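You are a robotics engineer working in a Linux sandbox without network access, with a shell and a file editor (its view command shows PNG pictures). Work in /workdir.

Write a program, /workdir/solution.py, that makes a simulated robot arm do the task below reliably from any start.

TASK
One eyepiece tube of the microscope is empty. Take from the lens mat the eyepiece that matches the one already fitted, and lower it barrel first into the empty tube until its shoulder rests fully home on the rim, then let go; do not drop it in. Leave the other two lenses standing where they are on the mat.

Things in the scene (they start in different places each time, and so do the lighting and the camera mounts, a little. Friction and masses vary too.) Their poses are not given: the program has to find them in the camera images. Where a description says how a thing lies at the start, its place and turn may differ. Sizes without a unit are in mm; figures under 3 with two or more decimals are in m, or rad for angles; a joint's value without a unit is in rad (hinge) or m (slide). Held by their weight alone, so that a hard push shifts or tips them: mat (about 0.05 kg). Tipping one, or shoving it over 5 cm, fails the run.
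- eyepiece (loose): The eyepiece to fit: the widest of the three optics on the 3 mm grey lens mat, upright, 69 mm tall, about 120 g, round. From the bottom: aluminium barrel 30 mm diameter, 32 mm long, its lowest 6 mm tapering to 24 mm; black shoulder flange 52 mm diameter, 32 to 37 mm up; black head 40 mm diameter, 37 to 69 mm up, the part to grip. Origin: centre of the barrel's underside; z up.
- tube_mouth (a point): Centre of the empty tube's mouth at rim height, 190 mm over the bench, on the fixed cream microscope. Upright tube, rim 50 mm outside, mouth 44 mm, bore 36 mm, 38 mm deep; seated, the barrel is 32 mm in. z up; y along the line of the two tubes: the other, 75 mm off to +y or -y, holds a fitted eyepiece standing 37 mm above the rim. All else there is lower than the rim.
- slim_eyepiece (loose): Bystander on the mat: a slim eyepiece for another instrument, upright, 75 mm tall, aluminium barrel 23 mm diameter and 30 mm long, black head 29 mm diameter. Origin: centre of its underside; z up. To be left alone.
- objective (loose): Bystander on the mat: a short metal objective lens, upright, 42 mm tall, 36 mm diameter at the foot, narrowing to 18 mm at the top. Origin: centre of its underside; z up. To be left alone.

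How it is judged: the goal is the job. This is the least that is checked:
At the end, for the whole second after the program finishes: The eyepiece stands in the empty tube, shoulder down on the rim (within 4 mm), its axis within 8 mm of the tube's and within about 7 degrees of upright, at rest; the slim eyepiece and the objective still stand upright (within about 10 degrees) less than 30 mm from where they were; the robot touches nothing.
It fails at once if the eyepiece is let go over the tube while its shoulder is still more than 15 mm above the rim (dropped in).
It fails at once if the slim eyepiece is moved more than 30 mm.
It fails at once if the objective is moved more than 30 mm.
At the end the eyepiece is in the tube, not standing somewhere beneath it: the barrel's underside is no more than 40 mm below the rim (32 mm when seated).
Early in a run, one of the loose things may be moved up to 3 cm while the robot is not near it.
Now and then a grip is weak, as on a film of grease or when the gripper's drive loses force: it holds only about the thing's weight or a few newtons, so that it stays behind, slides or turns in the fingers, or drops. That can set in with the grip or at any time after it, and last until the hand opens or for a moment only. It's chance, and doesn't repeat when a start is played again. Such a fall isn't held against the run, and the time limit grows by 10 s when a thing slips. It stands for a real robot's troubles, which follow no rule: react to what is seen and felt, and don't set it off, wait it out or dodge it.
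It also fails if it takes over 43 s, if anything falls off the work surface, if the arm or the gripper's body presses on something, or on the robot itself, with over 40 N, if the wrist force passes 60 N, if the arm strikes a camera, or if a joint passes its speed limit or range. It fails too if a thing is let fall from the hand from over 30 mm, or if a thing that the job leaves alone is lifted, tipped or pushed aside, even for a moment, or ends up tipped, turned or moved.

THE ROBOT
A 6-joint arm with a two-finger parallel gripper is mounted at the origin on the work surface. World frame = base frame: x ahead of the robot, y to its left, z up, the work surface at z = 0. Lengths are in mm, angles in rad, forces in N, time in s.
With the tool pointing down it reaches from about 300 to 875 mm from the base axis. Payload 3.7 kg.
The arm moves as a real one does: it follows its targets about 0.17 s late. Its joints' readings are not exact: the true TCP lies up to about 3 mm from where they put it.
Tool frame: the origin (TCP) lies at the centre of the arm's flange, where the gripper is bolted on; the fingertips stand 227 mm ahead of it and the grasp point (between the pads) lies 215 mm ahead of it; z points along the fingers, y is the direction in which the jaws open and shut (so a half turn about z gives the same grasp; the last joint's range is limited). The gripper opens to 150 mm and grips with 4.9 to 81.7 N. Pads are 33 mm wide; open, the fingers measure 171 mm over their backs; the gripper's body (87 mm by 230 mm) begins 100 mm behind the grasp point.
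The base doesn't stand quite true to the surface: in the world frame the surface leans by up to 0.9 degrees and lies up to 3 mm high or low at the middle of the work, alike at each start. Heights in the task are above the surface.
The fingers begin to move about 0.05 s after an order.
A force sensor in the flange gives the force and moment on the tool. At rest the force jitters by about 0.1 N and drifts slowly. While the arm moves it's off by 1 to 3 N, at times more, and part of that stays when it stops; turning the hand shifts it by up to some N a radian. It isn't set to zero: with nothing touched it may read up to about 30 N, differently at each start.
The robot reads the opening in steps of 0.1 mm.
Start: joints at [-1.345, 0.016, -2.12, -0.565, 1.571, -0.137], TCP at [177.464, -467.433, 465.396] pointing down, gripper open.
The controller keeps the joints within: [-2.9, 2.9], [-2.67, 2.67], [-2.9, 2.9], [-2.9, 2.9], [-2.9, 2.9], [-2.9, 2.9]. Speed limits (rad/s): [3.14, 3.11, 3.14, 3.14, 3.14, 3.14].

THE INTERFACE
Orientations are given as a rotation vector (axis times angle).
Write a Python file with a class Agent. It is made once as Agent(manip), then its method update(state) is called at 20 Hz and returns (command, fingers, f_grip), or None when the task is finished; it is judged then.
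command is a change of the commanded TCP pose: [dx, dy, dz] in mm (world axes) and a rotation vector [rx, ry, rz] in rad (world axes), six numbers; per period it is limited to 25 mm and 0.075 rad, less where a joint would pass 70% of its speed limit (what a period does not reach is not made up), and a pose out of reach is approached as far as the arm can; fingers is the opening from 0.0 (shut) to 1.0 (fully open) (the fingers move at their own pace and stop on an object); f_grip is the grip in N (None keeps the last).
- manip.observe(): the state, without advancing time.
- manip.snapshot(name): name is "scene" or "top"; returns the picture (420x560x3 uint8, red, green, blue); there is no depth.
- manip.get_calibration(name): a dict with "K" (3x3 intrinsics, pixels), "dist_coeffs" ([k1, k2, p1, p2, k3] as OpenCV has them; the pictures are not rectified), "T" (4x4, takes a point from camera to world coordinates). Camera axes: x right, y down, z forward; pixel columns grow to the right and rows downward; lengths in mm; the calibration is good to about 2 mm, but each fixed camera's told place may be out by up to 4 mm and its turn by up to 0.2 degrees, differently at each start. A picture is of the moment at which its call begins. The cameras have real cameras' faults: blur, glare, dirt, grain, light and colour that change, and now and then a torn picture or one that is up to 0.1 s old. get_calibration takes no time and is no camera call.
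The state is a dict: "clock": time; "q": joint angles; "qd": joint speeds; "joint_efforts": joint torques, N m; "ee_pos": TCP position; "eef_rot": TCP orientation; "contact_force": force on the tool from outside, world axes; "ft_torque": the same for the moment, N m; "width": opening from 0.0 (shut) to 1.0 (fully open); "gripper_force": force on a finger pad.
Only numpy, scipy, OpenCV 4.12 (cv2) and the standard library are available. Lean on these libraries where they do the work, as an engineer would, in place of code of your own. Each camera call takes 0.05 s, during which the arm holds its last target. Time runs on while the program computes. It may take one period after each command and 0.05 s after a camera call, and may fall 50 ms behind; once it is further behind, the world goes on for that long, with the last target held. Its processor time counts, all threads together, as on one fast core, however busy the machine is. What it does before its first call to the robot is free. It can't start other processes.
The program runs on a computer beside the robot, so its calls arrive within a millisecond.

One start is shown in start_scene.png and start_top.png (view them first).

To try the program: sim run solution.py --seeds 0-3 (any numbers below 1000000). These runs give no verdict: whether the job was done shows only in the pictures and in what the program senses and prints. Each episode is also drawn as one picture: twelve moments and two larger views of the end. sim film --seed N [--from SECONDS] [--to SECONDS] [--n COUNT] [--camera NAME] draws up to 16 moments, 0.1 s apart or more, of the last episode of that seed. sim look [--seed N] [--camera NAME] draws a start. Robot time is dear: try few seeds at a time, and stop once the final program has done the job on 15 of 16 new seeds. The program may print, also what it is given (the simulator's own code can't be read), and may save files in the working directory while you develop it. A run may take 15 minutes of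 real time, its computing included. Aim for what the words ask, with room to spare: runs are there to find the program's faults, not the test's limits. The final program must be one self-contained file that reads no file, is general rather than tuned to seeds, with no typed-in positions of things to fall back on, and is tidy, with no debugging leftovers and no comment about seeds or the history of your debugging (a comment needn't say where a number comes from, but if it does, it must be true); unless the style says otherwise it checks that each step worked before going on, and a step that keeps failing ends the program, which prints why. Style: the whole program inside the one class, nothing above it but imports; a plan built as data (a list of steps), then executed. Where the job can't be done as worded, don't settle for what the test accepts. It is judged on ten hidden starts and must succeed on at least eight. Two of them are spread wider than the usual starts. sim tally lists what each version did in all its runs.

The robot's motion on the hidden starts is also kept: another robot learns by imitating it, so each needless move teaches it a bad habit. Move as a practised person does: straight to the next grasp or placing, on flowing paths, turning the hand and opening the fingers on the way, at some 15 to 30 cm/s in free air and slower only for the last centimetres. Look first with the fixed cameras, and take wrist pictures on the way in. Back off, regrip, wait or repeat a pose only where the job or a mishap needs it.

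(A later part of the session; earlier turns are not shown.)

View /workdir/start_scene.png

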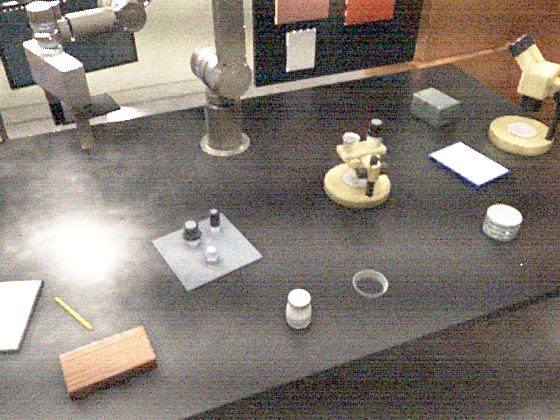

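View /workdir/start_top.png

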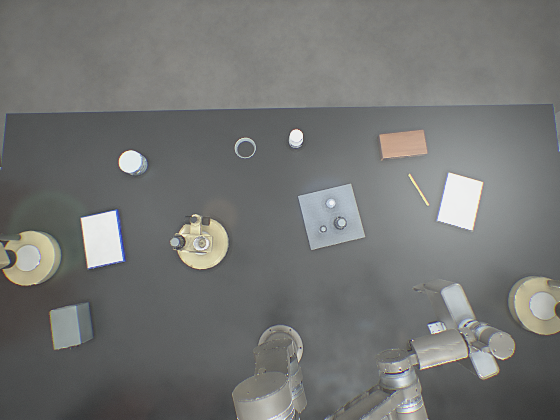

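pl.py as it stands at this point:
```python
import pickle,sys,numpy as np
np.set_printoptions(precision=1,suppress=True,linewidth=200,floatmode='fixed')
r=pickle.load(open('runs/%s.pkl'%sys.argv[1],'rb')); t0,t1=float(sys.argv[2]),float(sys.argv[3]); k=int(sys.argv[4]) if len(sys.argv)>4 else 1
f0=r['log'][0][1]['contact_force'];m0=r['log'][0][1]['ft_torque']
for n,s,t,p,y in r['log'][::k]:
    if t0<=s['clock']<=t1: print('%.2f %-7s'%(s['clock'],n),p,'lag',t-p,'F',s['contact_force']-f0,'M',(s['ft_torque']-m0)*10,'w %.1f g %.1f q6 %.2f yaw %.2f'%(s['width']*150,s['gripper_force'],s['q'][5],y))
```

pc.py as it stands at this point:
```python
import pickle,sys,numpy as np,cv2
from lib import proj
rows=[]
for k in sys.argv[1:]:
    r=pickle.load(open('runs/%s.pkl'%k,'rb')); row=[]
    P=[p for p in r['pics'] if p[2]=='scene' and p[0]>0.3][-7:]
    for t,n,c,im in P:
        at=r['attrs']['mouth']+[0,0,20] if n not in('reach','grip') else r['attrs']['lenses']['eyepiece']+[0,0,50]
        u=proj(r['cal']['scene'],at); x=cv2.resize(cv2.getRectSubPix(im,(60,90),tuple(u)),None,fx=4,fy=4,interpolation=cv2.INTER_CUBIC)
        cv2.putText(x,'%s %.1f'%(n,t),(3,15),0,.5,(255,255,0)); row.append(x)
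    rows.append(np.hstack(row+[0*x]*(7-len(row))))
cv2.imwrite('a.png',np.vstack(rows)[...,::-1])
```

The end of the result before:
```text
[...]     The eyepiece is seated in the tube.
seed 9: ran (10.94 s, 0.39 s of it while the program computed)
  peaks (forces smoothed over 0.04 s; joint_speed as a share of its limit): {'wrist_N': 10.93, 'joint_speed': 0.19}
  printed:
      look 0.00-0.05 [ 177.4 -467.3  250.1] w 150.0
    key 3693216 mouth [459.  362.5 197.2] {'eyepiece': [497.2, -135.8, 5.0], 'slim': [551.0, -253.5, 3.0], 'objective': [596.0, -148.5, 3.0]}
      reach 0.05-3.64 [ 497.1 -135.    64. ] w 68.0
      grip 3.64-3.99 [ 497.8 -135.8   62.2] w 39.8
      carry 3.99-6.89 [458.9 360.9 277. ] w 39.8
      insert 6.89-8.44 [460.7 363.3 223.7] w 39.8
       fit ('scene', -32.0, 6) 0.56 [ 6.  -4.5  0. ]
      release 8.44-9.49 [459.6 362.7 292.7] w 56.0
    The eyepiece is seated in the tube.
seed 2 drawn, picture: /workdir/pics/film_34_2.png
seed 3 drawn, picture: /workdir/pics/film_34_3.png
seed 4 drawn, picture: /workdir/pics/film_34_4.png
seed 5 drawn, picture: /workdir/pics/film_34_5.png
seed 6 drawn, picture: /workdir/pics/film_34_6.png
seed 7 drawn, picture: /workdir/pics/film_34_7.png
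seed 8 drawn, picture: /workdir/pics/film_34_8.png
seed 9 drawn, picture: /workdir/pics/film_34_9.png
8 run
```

```bash
cd /workdir; python pl.py 3841966 6.2 9.3;python pl.py 3619048 7.6 10.6; python pl.py 3709379 7.5 9.6; python pc.py 3841966 3619048 3702121 3709379
```

View /workdir/a.png

```text
6.24 carry   [586.8 136.1 283.1] lag [  0.5   2.1 -19.7] F [-1.0  0.5 -1.4] M [ 0.4 -0.3  0.0] w 39.4 g 30.0 q6 1.25 yaw -2.71
6.29 carry   [586.7 136.6 277.3] lag [  0.6   1.6 -14.5] F [-0.1  0.2 -2.0] M [ 0.4 -0.1 -0.1] w 39.4 g 30.0 q6 1.25 yaw -2.71
6.34 insert  [586.6 136.8 272.4] lag [  0.6   1.4 -11.6] F [-0.5 -0.2 -3.0] M [-0.0  0.0 -0.1] w 39.4 g 30.0 q6 1.25 yaw -2.71
6.39 insert  [586.7 136.9 268.6] lag [ 0.6  1.2 -9.7] F [-0.2  0.2 -2.8] M [ 0.1  0.1 -0.1] w 39.4 g 30.0 q6 1.26 yaw -2.71
6.44 insert  [586.8 137.0 265.8] lag [ 0.5  1.1 -9.0] F [-0.3 -0.1 -2.3] M [ 0.2  0.0 -0.2] w 39.4 g 30.0 q6 1.26 yaw -2.71
6.49 insert  [587.1 137.2 263.8] lag [ 0.2  0.9 -9.0] F [-0.3 -0.4 -1.9] M [-0.1  0.1  0.0] w 39.4 g 30.0 q6 1.26 yaw -2.71
6.54 insert  [587.4 137.4 262.2] lag [-0.1  0.8 -9.4] F [-0.4 -0.0 -1.5] M [ 0.3 -0.1 -0.2] w 39.4 g 30.0 q6 1.26 yaw -2.71
6.59 insert  [587.6 137.5 260.4] lag [-0.3  0.6 -9.6] F [ 0.3  0.1 -0.9] M [ 0.3 -0.3 -0.3] w 39.4 g 30.0 q6 1.26 yaw -2.71
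6.64 insert  [587.6 137.6 258.4] lag [-0.3  0.5 -9.6] F [-0.3  0.4 -1.5] M [ 0.3  0.0 -0.1] w 39.4 g 30.0 q6 1.26 yaw -2.71
6.69 insert  [587.6 137.7 256.3] lag [-0.3  0.4 -9.5] F [-0.6  0.5 -1.9] M [ 0.1  0.2 -0.2] w 39.4 g 30.0 q6 1.26 yaw -2.71
6.74 insert  [587.5 137.8 254.1] lag [-0.2  0.3 -9.3] F [-0.2 -0.1 -1.7] M [ 0.2  0.1 -0.3] w 39.4 g 30.0 q6 1.26 yaw -2.71
6.79 insert  [587.4 137.9 251.9] lag [-0.2  0.3 -9.1] F [-0.2  0.1 -2.3] M [ 0.3  0.0 -0.0] w 39.4 g 30.0 q6 1.26 yaw -2.71
6.84 insert  [587.4 137.9 249.8] lag [-0.1  0.3 -9.0] F [-0.7  0.0 -2.6] M [ 0.1 -0.0 -0.2] w 39.4 g 30.0 q6 1.26 yaw -2.71
6.89 insert  [587.4 137.9 247.8] lag [-0.1  0.2 -9.0] F [ 0.1 -0.2 -2.5] M [ 0.3 -0.0 -0.1] w 39.4 g 30.0 q6 1.26 yaw -2.71
6.94 insert  [587.4 137.9 245.7] lag [-0.1  0.2 -8.9] F [-0.5 -0.3 -1.9] M [ 0.0 -0.1 -0.2] w 39.4 g 30.0 q6 1.26 yaw -2.71
6.99 insert  [587.4 138.0 243.7] lag [-0.1  0.2 -8.9] F [ 0.5 -0.7 -2.1] M [ 0.2  0.1 -0.2] w 39.4 g 30.0 q6 1.26 yaw -2.71
7.04 insert  [587.4 138.0 241.7] lag [-0.1  0.2 -8.8] F [-0.1 -1.2 -2.0] M [0.1 0.1 0.0] w 39.4 g 30.0 q6 1.26 yaw -2.71
7.09 insert  [587.4 138.0 239.6] lag [-0.1  0.2 -8.8] F [ 0.5 -0.5 -1.6] M [ 0.2  0.0 -0.1] w 39.4 g 30.0 q6 1.26 yaw -2.71
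7.14 insert  [587.4 138.0 237.6] lag [-0.1  0.2 -8.8] F [ 0.1 -0.0 -2.7] M [ 0.1  0.0 -0.1] w 39.4 g 30.0 q6 1.26 yaw -2.71
7.19 insert  [587.4 138.0 235.6] lag [-0.1  0.2 -8.8] F [-0.1 -0.2 -2.0] M [ 0.3  0.1 -0.1] w 39.4 g 30.0 q6 1.26 yaw -2.71
7.24 insert  [587.4 137.9 233.6] lag [-0.1  0.2 -8.8] F [ 0.8 -0.8 -2.2] M [-0.8 -0.3 -0.1] w 39.4 g 30.0 q6 1.26 yaw -2.71
7.29 insert  [587.4 137.9 231.6] lag [-0.1  0.2 -8.8] F [-0.8 -1.0 -2.1] M [-0.8 -0.3 -0.1] w 39.4 g 30.0 q6 1.26 yaw -2.71
7.34 insert  [587.4 137.9 229.6] lag [-0.1  0.2 -7.8] F [-0.1 -0.9 -1.5] M [-0.7 -0.3 -0.1] w 39.4 g 30.0 q6 1.26 yaw -2.71
7.39 insert  [587.4 137.9 227.6] lag [-0.1  0.2 -6.8] F [-0.5 -0.5 -2.0] M [-0.5 -0.4 -0.1] w 39.4 g 30.0 q6 1.26 yaw -2.71
7.44 insert  [587.3 137.9 225.6] lag [-0.0  0.2 -5.8] F [-0.7 -0.5 -2.3] M [-0.5 -0.2 -0.2] w 39.4 g 30.0 q6 1.26 yaw -2.71
7.49 insert  [587.2 137.9 223.9] lag [ 0.1  0.3 -5.1] F [ 0.1 -1.1 -2.1] M [-0.7 -0.4 -0.1] w 39.4 g 30.0 q6 1.26 yaw -2.71
7.54 insert  [587.2 137.9 222.5] lag [ 0.1  0.2 -4.7] F [ 0.4 -0.4 -1.8] M [-0.4 -0.3 -0.1] w 39.4 g 30.0 q6 1.26 yaw -2.71
7.59 insert  [587.3 137.9 221.4] lag [ 0.0  0.3 -4.6] F [ 0.1 -0.8 -1.7] M [-0.3 -0.3 -0.1] w 39.4 g 30.0 q6 1.26 yaw -2.71
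7.64 insert  [587.3 137.9 220.5] lag [-0.0  0.2 -4.6] F [-0.3 -0.4 -1.9] M [-0.1 -0.0 -0.0] w 39.4 g 30.0 q6 1.26 yaw -2.71
7.69 insert  [587.4 137.9 219.5] lag [-0.1  0.2 -4.7] F [-0.2 -0.2 -1.8] M [ 0.0 -0.2 -0.1] w 39.4 g 30.0 q6 1.26 yaw -2.71
7.74 insert  [587.4 137.9 218.5] lag [-0.1  0.2 -4.7] F [-0.3 -0.6 -2.0] M [ 0.3  0.0 -0.1] w 39.4 g 30.0 q6 1.26 yaw -2.71
7.79 insert  [587.4 137.9 217.5] lag [-0.1  0.2 -4.7] F [-0.5 -0.3 -2.0] M [ 0.2 -0.1 -0.1] w 39.4 g 30.0 q6 1.26 yaw -2.71
7.84 insert  [587.4 137.9 216.5] lag [-0.1  0.2 -4.7] F [-0.3 -0.6 -1.9] M [ 0.2 -0.1 -0.1] w 39.4 g 30.0 q6 1.26 yaw -2.71
7.89 insert  [587.4 137.9 215.5] lag [-0.1  0.2 -4.6] F [-1.1 -0.5 -0.4] M [ 0.1  1.1 -0.2] w 39.4 g 30.0 q6 1.26 yaw -2.71
7.94 insert  [587.8 138.0 215.0] lag [-0.5  0.2 -4.0] F [-1.3 -0.6  3.4] M [-0.2  1.5 -0.0] w 39.4 g 30.0 q6 1.26 yaw -2.71
7.99 insert  [588.2 138.0 214.6] lag [-0.9  0.1 -3.7] F [-1.5 -0.4  3.4] M [-0.5  1.5 -0.1] w 39.4 g 30.0 q6 1.26 yaw -2.71
8.04 insert  [588.2 138.0 213.8] lag [-0.9  0.1 -3.1] F [-0.1 -0.4  3.5] M [-0.0 -1.0 -0.1] w 39.4 g 30.0 q6 1.26 yaw -2.71
8.09 insert  [588.1 138.1 213.1] lag [-0.9  0.1 -2.6] F [ 0.6 -0.2  3.3] M [ 0.9 -2.9 -0.1] w 39.4 g 30.0 q6 1.26 yaw -2.71
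8.14 insert  [588.1 138.1 212.7] lag [-0.8  0.0 -2.3] F [ 0.5 -0.1  3.1] M [ 1.2 -3.3 -0.2] w 39.4 g 30.0 q6 1.26 yaw -2.71
8.19 insert  [588.0 138.1 212.3] lag [-0.7  0.0 -2.1] F [ 0.7 -0.8  2.8] M [ 1.3 -3.2 -0.2] w 39.4 g 30.0 q6 1.26 yaw -2.71
8.24 insert  [587.9 138.1 211.9] lag [-0.6  0.0 -1.9] F [ 0.7 -0.2  2.7] M [ 1.4 -3.2 -0.3] w 39.4 g 30.0 q6 1.26 yaw -2.71
8.29 insert  [587.8 138.1 211.6] lag [-0.5  0.0 -1.8] F [0.8 0.0 3.1] M [ 1.5 -3.2 -0.1] w 39.4 g 30.0 q6 1.26 yaw -2.71
8.34 insert  [587.7 138.1 211.3] lag [-0.4  0.1 -1.7] F [ 0.8 -0.4  3.2] M [ 1.3 -3.3 -0.2] w 39.4 g 30.0 q6 1.26 yaw -2.71
8.39 insert  [587.6 138.1 211.0] lag [-0.3  0.1 -1.5] F [ 0.8 -0.6  3.3] M [ 1.4 -3.1 -0.1] w 39.4 g 30.0 q6 1.26 yaw -2.71
8.44 insert  [587.5 138.1 210.7] lag [-0.3  0.1 -1.4] F [0.9 0.1 3.2] M [ 1.6 -3.3 -0.3] w 39.4 g 30.0 q6 1.26 yaw -2.71
8.49 insert  [587.5 138.1 210.5] lag [-0.2  0.1 -1.3] F [ 0.5 -0.1  2.7] M [ 1.5 -3.3 -0.3] w 39.4 g 30.0 q6 1.26 yaw -2.71
8.54 insert  [587.5 138.0 210.2] lag [-0.2  0.1 -1.3] F [ 0.6 -0.2  2.9] M [ 1.5 -3.2 -0.2] w 39.4 g 30.0 q6 1.26 yaw -2.71
8.59 insert  [587.4 138.1 210.0] lag [-0.1  0.1 -1.3] F [1.0 0.3 2.6] M [ 1.6 -3.5 -0.2] w 39.4 g 30.0 q6 1.26 yaw -2.71
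8.64 insert  [587.4 138.1 209.8] lag [-0.1  0.1 -1.2] F [0.6 0.4 2.8] M [ 1.7 -3.5 -0.2] w 39.4 g 30.0 q6 1.26 yaw -2.71
8.69 insert  [587.4 138.1 209.6] lag [-0.1  0.1 -1.2] F [0.7 0.5 3.0] M [ 1.6 -3.2 -0.1] w 39.4 g 30.0 q6 1.26 yaw -2.71
8.74 insert  [587.4 138.1 209.4] lag [-0.1  0.1 -1.2] F [0.7 0.8 3.0] M [ 1.7 -3.1 -0.1] w 39.4 g 30.0 q6 1.26 yaw -2.71
8.79 insert  [587.4 138.0 209.2] lag [-0.1  0.1 -1.1] F [0.9 0.7 3.1] M [ 1.7 -3.6 -0.2] w 39.4 g 30.0 q6 1.26 yaw -2.71
8.84 insert  [587.4 138.0 209.0] lag [-0.1  0.1 -1.1] F [0.6 0.6 2.9] M [ 1.8 -3.7 -0.2] w 39.4 g 30.0 q6 1.26 yaw -2.71
8.89 insert  [587.3 138.1 208.8] lag [-0.1  0.1 -1.1] F [0.9 0.6 2.8] M [ 1.6 -3.4  0.1] w 39.4 g 30.0 q6 1.26 yaw -2.71
8.94 insert  [587.4 138.0 208.6] lag [-0.1  0.1 -1.1] F [-0.1  0.5  4.5] M [ 1.5 -1.4 -0.1] w 39.4 g 30.8 q6 1.26 yaw -2.71
8.99 insert  [587.4 138.1 208.6] lag [-0.1  0.1 -1.0] F [-1.4  0.1  6.0] M [0.6 2.0 0.3] w 39.4 g 31.5 q6 1.26 yaw -2.71
9.04 release [587.4 138.1 208.5] lag [-0.1  0.1  0.0] F [-2.0 -0.2  6.7] M [0.2 3.0 0.0] w 39.4 g 31.9 q6 1.26 yaw -2.71
9.09 release [587.5 138.1 208.5] lag [-0.2  0.1  0.0] F [-2.1 -0.3  6.9] M [-0.0  3.0 -0.1] w 39.4 g 31.9 q6 1.26 yaw -2.71
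9.14 release [587.5 138.1 208.5] lag [-0.2  0.1 -0.0] F [-2.1 -0.5  6.6] M [-0.1  3.2 -0.0] w 39.4 g 31.9 q6 1.26 yaw -2.71
9.19 release [587.5 138.0 208.5] lag [-0.2  0.2 -0.0] F [-1.6 -0.7  5.5] M [-1.0  2.1  0.0] w 43.3 g 3.5 q6 1.26 yaw -2.71
9.24 release [587.4 137.8 208.3] lag [0.0 0.0 0.0] F [-1.5 -0.1  0.9] M [-0.4  2.5  0.0] w 50.2 g 0.7 q6 1.26 yaw -2.71
9.29 release [587.0 137.8 208.0] lag [0.3 0.0 1.8] F [-1.4 -0.6  0.9] M [-0.7  1.5 -0.2] w 54.0 g 0.7 q6 1.26 yaw -2.71
7.64 carry   [ 579.6 -199.2  281.5] lag [  0.4  -1.3 -19.4] F [ 0.5  0.9 -0.7] M [-0.2 -0.2 -0.3] w 39.6 g 25.7 q6 0.42 yaw -2.43
7.69 carry   [ 579.5 -199.6  275.7] lag [  0.5  -0.9 -14.3] F [ 1.6 -0.1 -0.7] M [ 0.0 -0.2 -0.3] w 39.6 g 25.7 q6 0.42 yaw -2.43
7.74 insert  [ 579.5 -199.7  270.8] lag [  0.5  -0.7 -11.4] F [ 1.4 -0.5 -1.5] M [-0.1 -0.2 -0.6] w 39.6 g 25.7 q6 0.42 yaw -2.43
7.79 insert  [ 579.5 -199.8  266.9] lag [ 0.5 -0.7 -9.5] F [ 2.1 -0.4 -1.7] M [ 0.1 -0.4 -0.4] w 39.6 g 25.7 q6 0.42 yaw -2.43
7.84 insert  [ 579.6 -199.8  264.2] lag [ 0.4 -0.6 -8.8] F [ 1.4 -0.0 -1.6] M [ 0.2 -0.5 -0.5] w 39.6 g 25.7 q6 0.42 yaw -2.43
7.89 insert  [ 579.9 -200.0  262.3] lag [ 0.1 -0.4 -8.9] F [ 1.9  0.1 -1.6] M [ 0.1 -0.5 -0.5] w 39.6 g 25.7 q6 0.42 yaw -2.43
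7.94 insert  [ 580.2 -200.2  260.7] lag [-0.2 -0.2 -9.3] F [ 1.0  0.6 -1.0] M [ 0.2 -0.4 -0.5] w 39.6 g 25.7 q6 0.42 yaw -2.43
7.99 insert  [ 580.4 -200.3  258.9] lag [-0.3 -0.1 -9.5] F [ 1.2  0.8 -1.3] M [ 0.1 -0.6 -0.6] w 39.6 g 25.7 q6 0.42 yaw -2.43
8.04 insert  [ 580.4 -200.4  256.9] lag [-0.4 -0.0 -9.5] F [ 1.2  0.1 -1.4] M [ 0.3 -0.7 -0.4] w 39.6 g 25.7 q6 0.42 yaw -2.43
8.09 insert  [ 580.4 -200.4  254.8] lag [-0.3 -0.0 -9.4] F [ 0.7 -0.8 -1.7] M [-0.1 -0.1 -0.4] w 39.6 g 25.7 q6 0.41 yaw -2.43
8.14 insert  [ 580.3 -200.5  252.7] lag [-0.3  0.0 -9.3] F [ 1.3 -0.7 -0.9] M [ 0.2 -0.5 -0.3] w 39.6 g 25.7 q6 0.41 yaw -2.43
8.19 insert  [ 580.2 -200.5  250.5] lag [-0.2  0.1 -9.1] F [ 1.4 -0.4 -1.2] M [ 0.3 -0.4 -0.4] w 39.6 g 25.7 q6 0.41 yaw -2.43
8.24 insert  [ 580.2 -200.5  248.4] lag [-0.2  0.1 -9.0] F [ 1.5  0.0 -0.9] M [ 0.4 -0.6 -0.4] w 39.6 g 25.7 q6 0.41 yaw -2.43
8.29 insert  [ 580.2 -200.5  246.3] lag [-0.2  0.1 -8.9] F [ 0.9 -0.2 -0.8] M [-0.0 -0.4 -0.4] w 39.6 g 25.7 q6 0.41 yaw -2.43
8.34 insert  [ 580.2 -200.6  244.3] lag [-0.2  0.1 -8.9] F [ 0.7  0.1 -1.1] M [ 0.2 -0.3 -0.5] w 39.6 g 25.7 q6 0.41 yaw -2.43
8.39 insert  [ 580.2 -200.6  242.3] lag [-0.2  0.1 -8.9] F [ 0.8  0.3 -1.3] M [ 0.0 -0.3 -0.2] w 39.6 g 25.7 q6 0.41 yaw -2.43
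8.44 insert  [ 580.2 -200.6  240.2] lag [-0.2  0.1 -8.8] F [ 0.4  0.3 -1.3] M [ 0.2 -0.3 -0.3] w 39.6 g 25.7 q6 0.41 yaw -2.43
8.49 insert  [ 580.2 -200.6  238.2] lag [-0.1  0.2 -8.8] F [ 0.7  0.5 -1.0] M [ 0.3 -0.4 -0.5] w 39.6 g 25.7 q6 0.41 yaw -2.43
8.54 insert  [ 580.2 -200.6  236.2] lag [-0.2  0.1 -8.8] F [ 1.3  0.2 -0.8] M [ 1.6 -2.6 -0.6] w 39.6 g 25.7 q6 0.41 yaw -2.43
8.59 insert  [ 580.5 -200.4  234.4] lag [-0.4  0.1 -9.0] F [ 2.4  0.2 -0.3] M [ 3.3 -4.7 -0.3] w 39.6 g 25.7 q6 0.41 yaw -2.43
8.64 insert  [ 580.7 -200.4  232.7] lag [-0.3  0.1 -9.3] F [ 3.4  0.3 -0.8] M [ 4.0 -5.4 -0.2] w 39.6 g 25.7 q6 0.41 yaw -2.43
8.69 insert  [ 580.6 -200.3  230.6] lag [ 0.1  0.4 -9.2] F [ 3.8  1.7 -0.6] M [ 5.5 -6.3 -0.3] w 39.6 g 25.7 q6 0.41 yaw -2.43
8.74 insert  [ 580.6 -200.3  228.5] lag [ 0.4  0.7 -8.1] F [ 3.1  1.8 -1.3] M [ 6.2 -6.8 -0.5] w 39.6 g 25.7 q6 0.41 yaw -2.43
8.79 insert  [ 580.6 -200.3  226.4] lag [ 0.7  1.2 -7.0] F [ 3.2  2.1 -0.3] M [ 6.4 -6.6 -0.4] w 39.6 g 25.7 q6 0.41 yaw -2.43
8.84 insert  [ 580.7 -200.3  224.4] lag [ 0.8  1.4 -6.0] F [ 2.9  1.5 -0.8] M [ 5.6 -6.1 -0.3] w 39.6 g 25.7 q6 0.41 yaw -2.43
8.89 insert  [ 580.7 -200.2  222.6] lag [ 1.1  1.7 -5.2] F [ 3.1  1.9 -0.1] M [ 5.0 -5.3 -0.4] w 39.6 g 25.7 q6 0.42 yaw -2.43
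8.94 insert  [ 580.8 -200.1  221.1] lag [ 1.1  1.8 -4.7] F [ 2.4  0.9 -1.3] M [ 3.2 -3.6 -0.4] w 39.6 g 25.7 q6 0.42 yaw -2.43
8.99 insert  [ 580.9 -199.9  219.9] lag [ 1.0  1.7 -4.5] F [ 1.7  0.8 -1.4] M [ 2.1 -2.0 -0.4] w 39.6 g 25.7 q6 0.42 yaw -2.43
9.04 insert  [ 581.1 -199.8  218.8] lag [ 0.9  1.5 -4.4] F [ 0.7 -0.5 -0.8] M [ 0.3 -0.6 -0.4] w 39.6 g 25.7 q6 0.42 yaw -2.43
9.09 insert  [ 581.3 -199.5  217.8] lag [ 0.7  1.3 -4.4] F [ 1.2 -0.6 -0.6] M [ 0.0 -0.3 -0.5] w 39.6 g 25.7 q6 0.42 yaw -2.43
9.14 insert  [ 581.5 -199.3  216.8] lag [ 0.5  1.0 -4.4] F [ 1.6 -0.6 -0.2] M [ 0.1 -0.3 -0.4] w 39.6 g 25.7 q6 0.42 yaw -2.43
9.19 insert  [ 581.6 -199.1  215.9] lag [ 0.3  0.9 -4.5] F [ 0.6 -0.1 -0.8] M [ 0.2  0.0 -0.5] w 39.6 g 25.7 q6 0.42 yaw -2.43
9.24 insert  [ 581.7 -199.0  214.9] lag [ 0.2  0.7 -4.5] F [ 1.6 -0.4 -0.8] M [ 0.2 -0.4 -0.4] w 39.6 g 25.7 q6 0.42 yaw -2.43
9.29 insert  [ 582.0 -199.0  214.2] lag [-0.0  0.8 -4.8] F [ 0.3 -0.9  2.5] M [-0.2  0.7 -0.3] w 39.6 g 25.7 q6 0.42 yaw -2.43
9.34 insert  [ 582.3 -199.1  213.7] lag [-0.4  0.8 -4.0] F [ 0.3 -1.1  3.2] M [-0.5  0.5 -0.3] w 39.6 g 25.7 q6 0.42 yaw -2.43
9.39 insert  [ 582.5 -199.1  213.0] lag [-0.5  0.9 -3.5] F [ 0.6 -0.8  3.1] M [-0.5  0.4 -0.3] w 39.6 g 25.7 q6 0.42 yaw -2.43
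9.44 insert  [ 582.4 -199.0  212.0] lag [-0.4  0.7 -2.7] F [ 1.0 -0.8  3.1] M [-1.0  0.1 -0.5] w 39.6 g 25.7 q6 0.42 yaw -2.43
9.49 insert  [ 582.3 -198.8  211.2] lag [-0.3  0.6 -2.1] F [ 0.9 -0.7  2.9] M [-0.8 -0.1 -0.4] w 39.6 g 25.7 q6 0.42 yaw -2.43
9.54 insert  [ 582.2 -198.7  210.6] lag [-0.2  0.5 -1.7] F [ 0.3 -0.9  3.1] M [-0.6  0.1 -0.4] w 39.6 g 25.7 q6 0.42 yaw -2.43
9.59 insert  [ 582.2 -198.7  210.3] lag [-0.2  0.4 -1.6] F [ 0.2 -1.4  2.8] M [-1.1  0.6 -0.3] w 39.6 g 25.7 q6 0.42 yaw -2.43
9.64 insert  [ 582.2 -198.6  210.0] lag [-0.2  0.4 -1.6] F [ 1.2 -1.2  3.0] M [-0.9  0.3 -0.3] w 39.6 g 25.7 q6 0.42 yaw -2.43
9.69 insert  [ 582.2 -198.6  209.7] lag [-0.2  0.3 -1.5] F [ 1.2 -1.2  2.9] M [-0.7  0.1 -0.3] w 39.6 g 25.7 q6 0.42 yaw -2.43
9.74 insert  [ 582.2 -198.6  209.5] lag [-0.2  0.3 -2.3] F [ 0.8 -1.6  2.6] M [-1.0  0.1 -0.3] w 39.6 g 25.7 q6 0.42 yaw -2.43
9.79 insert  [ 582.1 -198.5  209.2] lag [-0.2  0.3 -3.0] F [ 1.0 -1.5  2.6] M [-1.0  0.1 -0.4] w 39.6 g 25.7 q6 0.42 yaw -2.43
9.84 insert  [ 582.2 -198.5  208.9] lag [-0.2  0.2 -2.9] F [ 0.9 -1.0  2.9] M [-0.7  0.4 -0.3] w 39.6 g 25.7 q6 0.42 yaw -2.43
9.89 insert  [ 582.2 -198.5  208.5] lag [-0.2  0.2 -2.7] F [ 0.3 -1.3  3.0] M [-0.6  0.5 -0.4] w 39.6 g 25.7 q6 0.42 yaw -2.43
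9.94 insert  [ 582.2 -198.4  207.7] lag [-0.2  0.2 -2.2] F [ 0.9 -0.7  2.9] M [-0.5 -0.0 -0.3] w 39.6 g 25.7 q6 0.42 yaw -2.43
9.99 insert  [ 582.1 -198.4  207.1] lag [-0.1  0.1 -1.7] F [ 1.0 -0.7  2.8] M [-0.3 -0.5 -0.7] w 39.6 g 25.7 q6 0.42 yaw -2.43
10.04 insert  [ 582.1 -198.3  206.5] lag [-0.1  0.1 -2.2] F [ 0.1 -0.4  2.1] M [-0.1 -0.4 -0.5] w 39.6 g 25.7 q6 0.42 yaw -2.43
10.09 insert  [ 582.0 -198.3  206.1] lag [-0.1  0.0 -2.8] F [ 0.5 -0.6  2.5] M [ 0.1 -0.0 -0.5] w 39.6 g 25.7 q6 0.42 yaw -2.43
10.14 insert  [ 582.1 -198.3  205.8] lag [-0.1  0.1 -3.5] F [ 0.5 -0.4  2.8] M [-0.4  0.5 -0.4] w 39.6 g 25.7 q6 0.42 yaw -2.43
10.19 insert  [ 582.1 -198.3  205.4] lag [-0.2  0.1 -3.3] F [ 0.1 -0.1  2.9] M [-0.2  0.6 -0.6] w 39.6 g 25.7 q6 0.42 yaw -2.43
10.24 insert  [ 582.2 -198.3  204.8] lag [-0.2  0.1 -3.6] F [ 0.4 -0.2  2.4] M [-0.5  0.5 -0.4] w 39.6 g 25.7 q6 0.42 yaw -2.43
10.29 insert  [ 582.3 -198.4  204.1] lag [-0.5  0.2 -2.9] F [-1.4 -0.2  8.9] M [ 1.9  2.2 -0.1] w 39.6 g 28.2 q6 0.42 yaw -2.43
10.34 insert  [ 582.8 -198.6  204.0] lag [-1.0  0.4 -2.8] F [-0.7 -0.5  8.3] M [ 1.8  1.6 -0.1] w 39.6 g 26.0 q6 0.42 yaw -2.43
10.39 insert  [ 583.1 -198.8  204.0] lag [-1.3  0.6 -2.6] F [-0.8 -0.5 10.0] M [ 1.8  1.9 -0.4] w 39.6 g 26.2 q6 0.42 yaw -2.43
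10.44 release [ 583.3 -198.9  204.0] lag [-1.5  0.7  0.0] F [-1.3 -0.4 11.1] M [ 2.0  2.2 -0.2] w 39.6 g 26.0 q6 0.42 yaw -2.43
10.49 release [ 583.4 -198.9  204.0] lag [-1.6  0.7  0.0] F [-1.1 -0.7 11.5] M [ 2.0  2.0 -0.2] w 39.6 g 25.8 q6 0.42 yaw -2.43
10.54 release [ 583.4 -198.9  204.0] lag [-1.6  0.7  0.0] F [-1.1 -0.4 11.8] M [ 2.0  2.1 -0.2] w 39.6 g 25.8 q6 0.42 yaw -2.43
10.59 release [ 583.3 -199.0  204.0] lag [-1.5  0.8  0.0] F [-0.9 -1.9 10.4] M [-2.4  1.3 -0.5] w 43.4 g 5.2 q6 0.42 yaw -2.43
7.51 carry   [ 542.1 -245.2  277.9] lag [  0.3  -0.8 -16.3] F [ 0.9 -0.3 -2.2] M [0.3 0.2 0.0] w 39.6 g 29.9 q6 0.25 yaw -2.36
7.56 insert  [ 541.9 -245.4  272.8] lag [  0.4  -0.6 -13.1] F [ 0.4  0.1 -1.0] M [ 0.2  0.4 -0.2] w 39.6 g 29.9 q6 0.25 yaw -2.36
7.61 insert  [ 541.9 -245.5  268.6] lag [  0.4  -0.5 -11.0] F [ 0.7 -0.1 -0.7] M [ 0.5  0.1 -0.1] w 39.6 g 29.9 q6 0.25 yaw -2.36
7.66 insert  [ 542.0 -245.5  265.4] lag [ 0.3 -0.4 -9.8] F [ 1.0 -0.1 -1.9] M [ 0.7  0.1 -0.0] w 39.6 g 29.9 q6 0.25 yaw -2.36
7.71 insert  [ 542.2 -245.6  263.1] lag [ 0.1 -0.3 -9.4] F [ 0.2  0.0 -1.9] M [0.6 0.1 0.1] w 39.6 g 29.9 q6 0.25 yaw -2.36
7.76 insert  [ 542.5 -245.8  261.1] lag [-0.2 -0.2 -9.5] F [-0.7  0.2 -1.2] M [ 0.5  0.1 -0.2] w 39.6 g 29.9 q6 0.25 yaw -2.36
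7.81 insert  [ 542.6 -245.9  259.2] lag [-0.3 -0.0 -9.6] F [-0.5  0.1 -1.2] M [ 0.4  0.1 -0.0] w 39.6 g 29.9 q6 0.25 yaw -2.36
7.86 insert  [ 542.7 -245.9  257.2] lag [-0.4  0.0 -9.6] F [-0.6 -0.2 -0.8] M [ 0.6  0.1 -0.1] w 39.6 g 29.9 q6 0.25 yaw -2.36
7.91 insert  [ 542.7 -246.0  255.1] lag [-0.3  0.1 -9.5] F [-0.2 -0.4 -1.1] M [0.6 0.2 0.0] w 39.6 g 29.9 q6 0.25 yaw -2.36
7.96 insert  [ 542.6 -246.0  252.9] lag [-0.3  0.1 -9.3] F [-0.3  0.1 -0.4] M [ 0.3  0.2 -0.1] w 39.6 g 29.9 q6 0.25 yaw -2.36
8.01 insert  [ 542.6 -246.0  250.8] lag [-0.3  0.1 -9.2] F [ 0.6  0.2 -0.4] M [ 0.6  0.2 -0.1] w 39.6 g 29.9 q6 0.25 yaw -2.36
8.06 insert  [ 542.6 -246.0  248.7] lag [-0.2  0.1 -9.1] F [ 0.1  0.9 -0.2] M [ 0.4  0.1 -0.2] w 39.6 g 29.9 q6 0.25 yaw -2.36
8.11 insert  [ 542.5 -246.0  246.6] lag [-0.2  0.1 -9.0] F [ 0.8  0.1 -0.2] M [ 0.4  0.2 -0.0] w 39.6 g 29.9 q6 0.25 yaw -2.36
8.16 insert  [ 542.5 -246.1  244.6] lag [-0.2  0.1 -8.9] F [ 0.1  0.0 -0.9] M [ 0.4  0.2 -0.2] w 39.6 g 29.9 q6 0.25 yaw -2.36
8.21 insert  [ 542.5 -246.1  242.5] lag [-0.1  0.1 -8.9] F [-0.0  0.4 -1.4] M [ 0.5  0.3 -0.2] w 39.6 g 29.9 q6 0.25 yaw -2.36
8.26 insert  [ 542.5 -246.1  240.5] lag [-0.2  0.1 -8.9] F [ 0.0  0.4 -1.6] M [ 0.5  0.1 -0.3] w 39.6 g 29.9 q6 0.25 yaw -2.36
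8.31 insert  [ 542.5 -246.1  238.5] lag [-0.2  0.1 -8.8] F [ 0.2  0.7 -1.9] M [ 0.6  0.1 -0.1] w 39.6 g 29.9 q6 0.25 yaw -2.36
8.36 insert  [ 542.5 -246.1  236.4] lag [-0.1  0.1 -8.8] F [-0.4  0.2 -1.1] M [ 0.5  0.2 -0.2] w 39.6 g 29.9 q6 0.25 yaw -2.36
8.41 insert  [ 542.5 -246.1  234.4] lag [-0.1  0.1 -8.8] F [ 1.0  0.2 -0.9] M [0.4 0.2 0.1] w 39.6 g 29.9 q6 0.25 yaw -2.36
8.46 insert  [ 542.5 -246.1  232.4] lag [-0.1  0.1 -8.8] F [ 1.5 -0.1 -1.4] M [0.7 0.2 0.1] w 39.6 g 29.9 q6 0.25 yaw -2.36
8.51 insert  [ 542.5 -246.1  230.4] lag [-0.1  0.1 -8.8] F [ 0.1 -0.1 -1.4] M [ 0.6  0.2 -0.1] w 39.6 g 29.9 q6 0.25 yaw -2.36
8.56 insert  [ 542.5 -246.1  228.4] lag [-0.1  0.1 -7.8] F [-0.0  0.1 -1.7] M [ 0.5 -0.1 -0.0] w 39.6 g 29.9 q6 0.25 yaw -2.36
8.61 insert  [ 542.5 -246.1  226.4] lag [-0.1  0.1 -6.7] F [ 0.5 -0.2 -1.4] M [0.4 0.2 0.1] w 39.6 g 29.9 q6 0.25 yaw -2.36
8.66 insert  [ 542.4 -246.0  224.4] lag [-0.1  0.1 -5.8] F [ 0.6  0.3 -1.4] M [ 0.5  0.1 -0.1] w 39.6 g 29.9 q6 0.25 yaw -2.36
8.71 insert  [ 542.3 -246.0  222.7] lag [-0.0  0.1 -5.1] F [ 0.2  0.0 -2.2] M [ 0.6  0.1 -0.2] w 39.6 g 29.9 q6 0.25 yaw -2.36
8.76 insert  [ 542.3 -246.0  221.3] lag [ 0.0  0.1 -4.7] F [ 0.4  0.1 -1.9] M [ 0.6  0.1 -0.1] w 39.6 g 29.9 q6 0.25 yaw -2.36
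8.81 insert  [ 542.4 -246.0  220.2] lag [-0.0  0.1 -4.6] F [ 0.9 -0.8 -0.8] M [0.5 0.4 0.1] w 39.6 g 29.9 q6 0.25 yaw -2.36
8.86 insert  [ 542.5 -246.1  219.3] lag [-0.1  0.1 -4.6] F [ 0.2  0.2 -0.7] M [ 0.5  0.3 -0.1] w 39.6 g 29.9 q6 0.25 yaw -2.36
8.91 insert  [ 542.5 -246.1  218.3] lag [-0.1  0.2 -4.7] F [ 0.2  0.1 -1.1] M [ 0.4  0.6 -0.1] w 39.6 g 29.9 q6 0.25 yaw -2.36
8.96 insert  [ 542.5 -246.1  217.3] lag [-0.1  0.2 -4.7] F [-0.4  0.4 -1.4] M [0.1 1.1 0.0] w 39.6 g 29.9 q6 0.25 yaw -2.36
9.01 insert  [ 542.5 -246.1  216.3] lag [-0.1  0.2 -4.7] F [-0.7  0.2 -0.7] M [-0.0  1.3 -0.1] w 39.6 g 29.9 q6 0.25 yaw -2.36
9.06 insert  [ 542.4 -246.1  215.3] lag [-0.1  0.1 -4.6] F [-0.4 -0.0 -0.6] M [-0.0  1.6 -0.1] w 39.6 g 29.9 q6 0.25 yaw -2.36
9.11 insert  [ 542.5 -246.2  214.4] lag [-0.7  0.4 -3.8] F [-3.5  0.7  7.0] M [1.8 7.7 0.1] w 39.4 g 30.0 q6 0.25 yaw -2.36
9.16 insert  [ 543.0 -246.7  214.4] lag [-1.9  1.0 -3.7] F [-6.4 -0.1 10.1] M [ 3.1 16.6  0.6] w 39.6 g 30.0 q6 0.25 yaw -2.36
9.21 insert  [ 543.2 -247.2  214.4] lag [-2.9  1.5 -3.3] F [-7.9  0.5 13.1] M [ 3.5 19.7  0.5] w 39.6 g 30.0 q6 0.25 yaw -2.36
9.26 release [ 543.2 -247.4  214.3] lag [-2.9  1.7  0.0] F [-7.5  1.2 14.6] M [ 4.5 18.6  0.6] w 39.6 g 30.0 q6 0.25 yaw -2.36
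9.31 release [ 543.2 -247.6  214.3] lag [-2.9  1.9  0.1] F [-6.4  1.4 17.0] M [ 6.0 15.5  0.3] w 39.4 g 30.0 q6 0.25 yaw -2.36
9.36 release [ 543.0 -247.5  214.4] lag [-2.7  1.8 -0.0] F [-2.0 -0.0  8.5] M [ 1.3  5.5 -0.1] w 39.4 g 30.0 q6 0.25 yaw -2.36
9.41 release [ 542.3 -246.9  214.0] lag [-2.0  1.2  0.4] F [-0.0  0.1  0.5] M [ 0.1  0.3 -0.0] w 43.3 g 0.0 q6 0.25 yaw -2.36
9.46 release [ 541.3 -246.3  213.4] lag [0.0 0.0 0.0] F [0.4 0.1 0.7] M [ 0.5  0.4 -0.1] w 50.2 g 0.0 q6 0.25 yaw -2.36
9.51 release [ 540.9 -246.1  213.4] lag [ 0.4 -0.3  1.5] F [ 0.0 -0.4  0.1] M [ 0.5  0.2 -0.2] w 54.0 g 0.0 q6 0.25 yaw -2.36
9.56 release [ 540.7 -246.0  213.4] lag [ 0.6 -0.3  4.5] F [-0.1 -0.5  0.5] M [ 0.4  0.1 -0.0] w 55.3 g 0.0 q6 0.25 yaw -2.36
```

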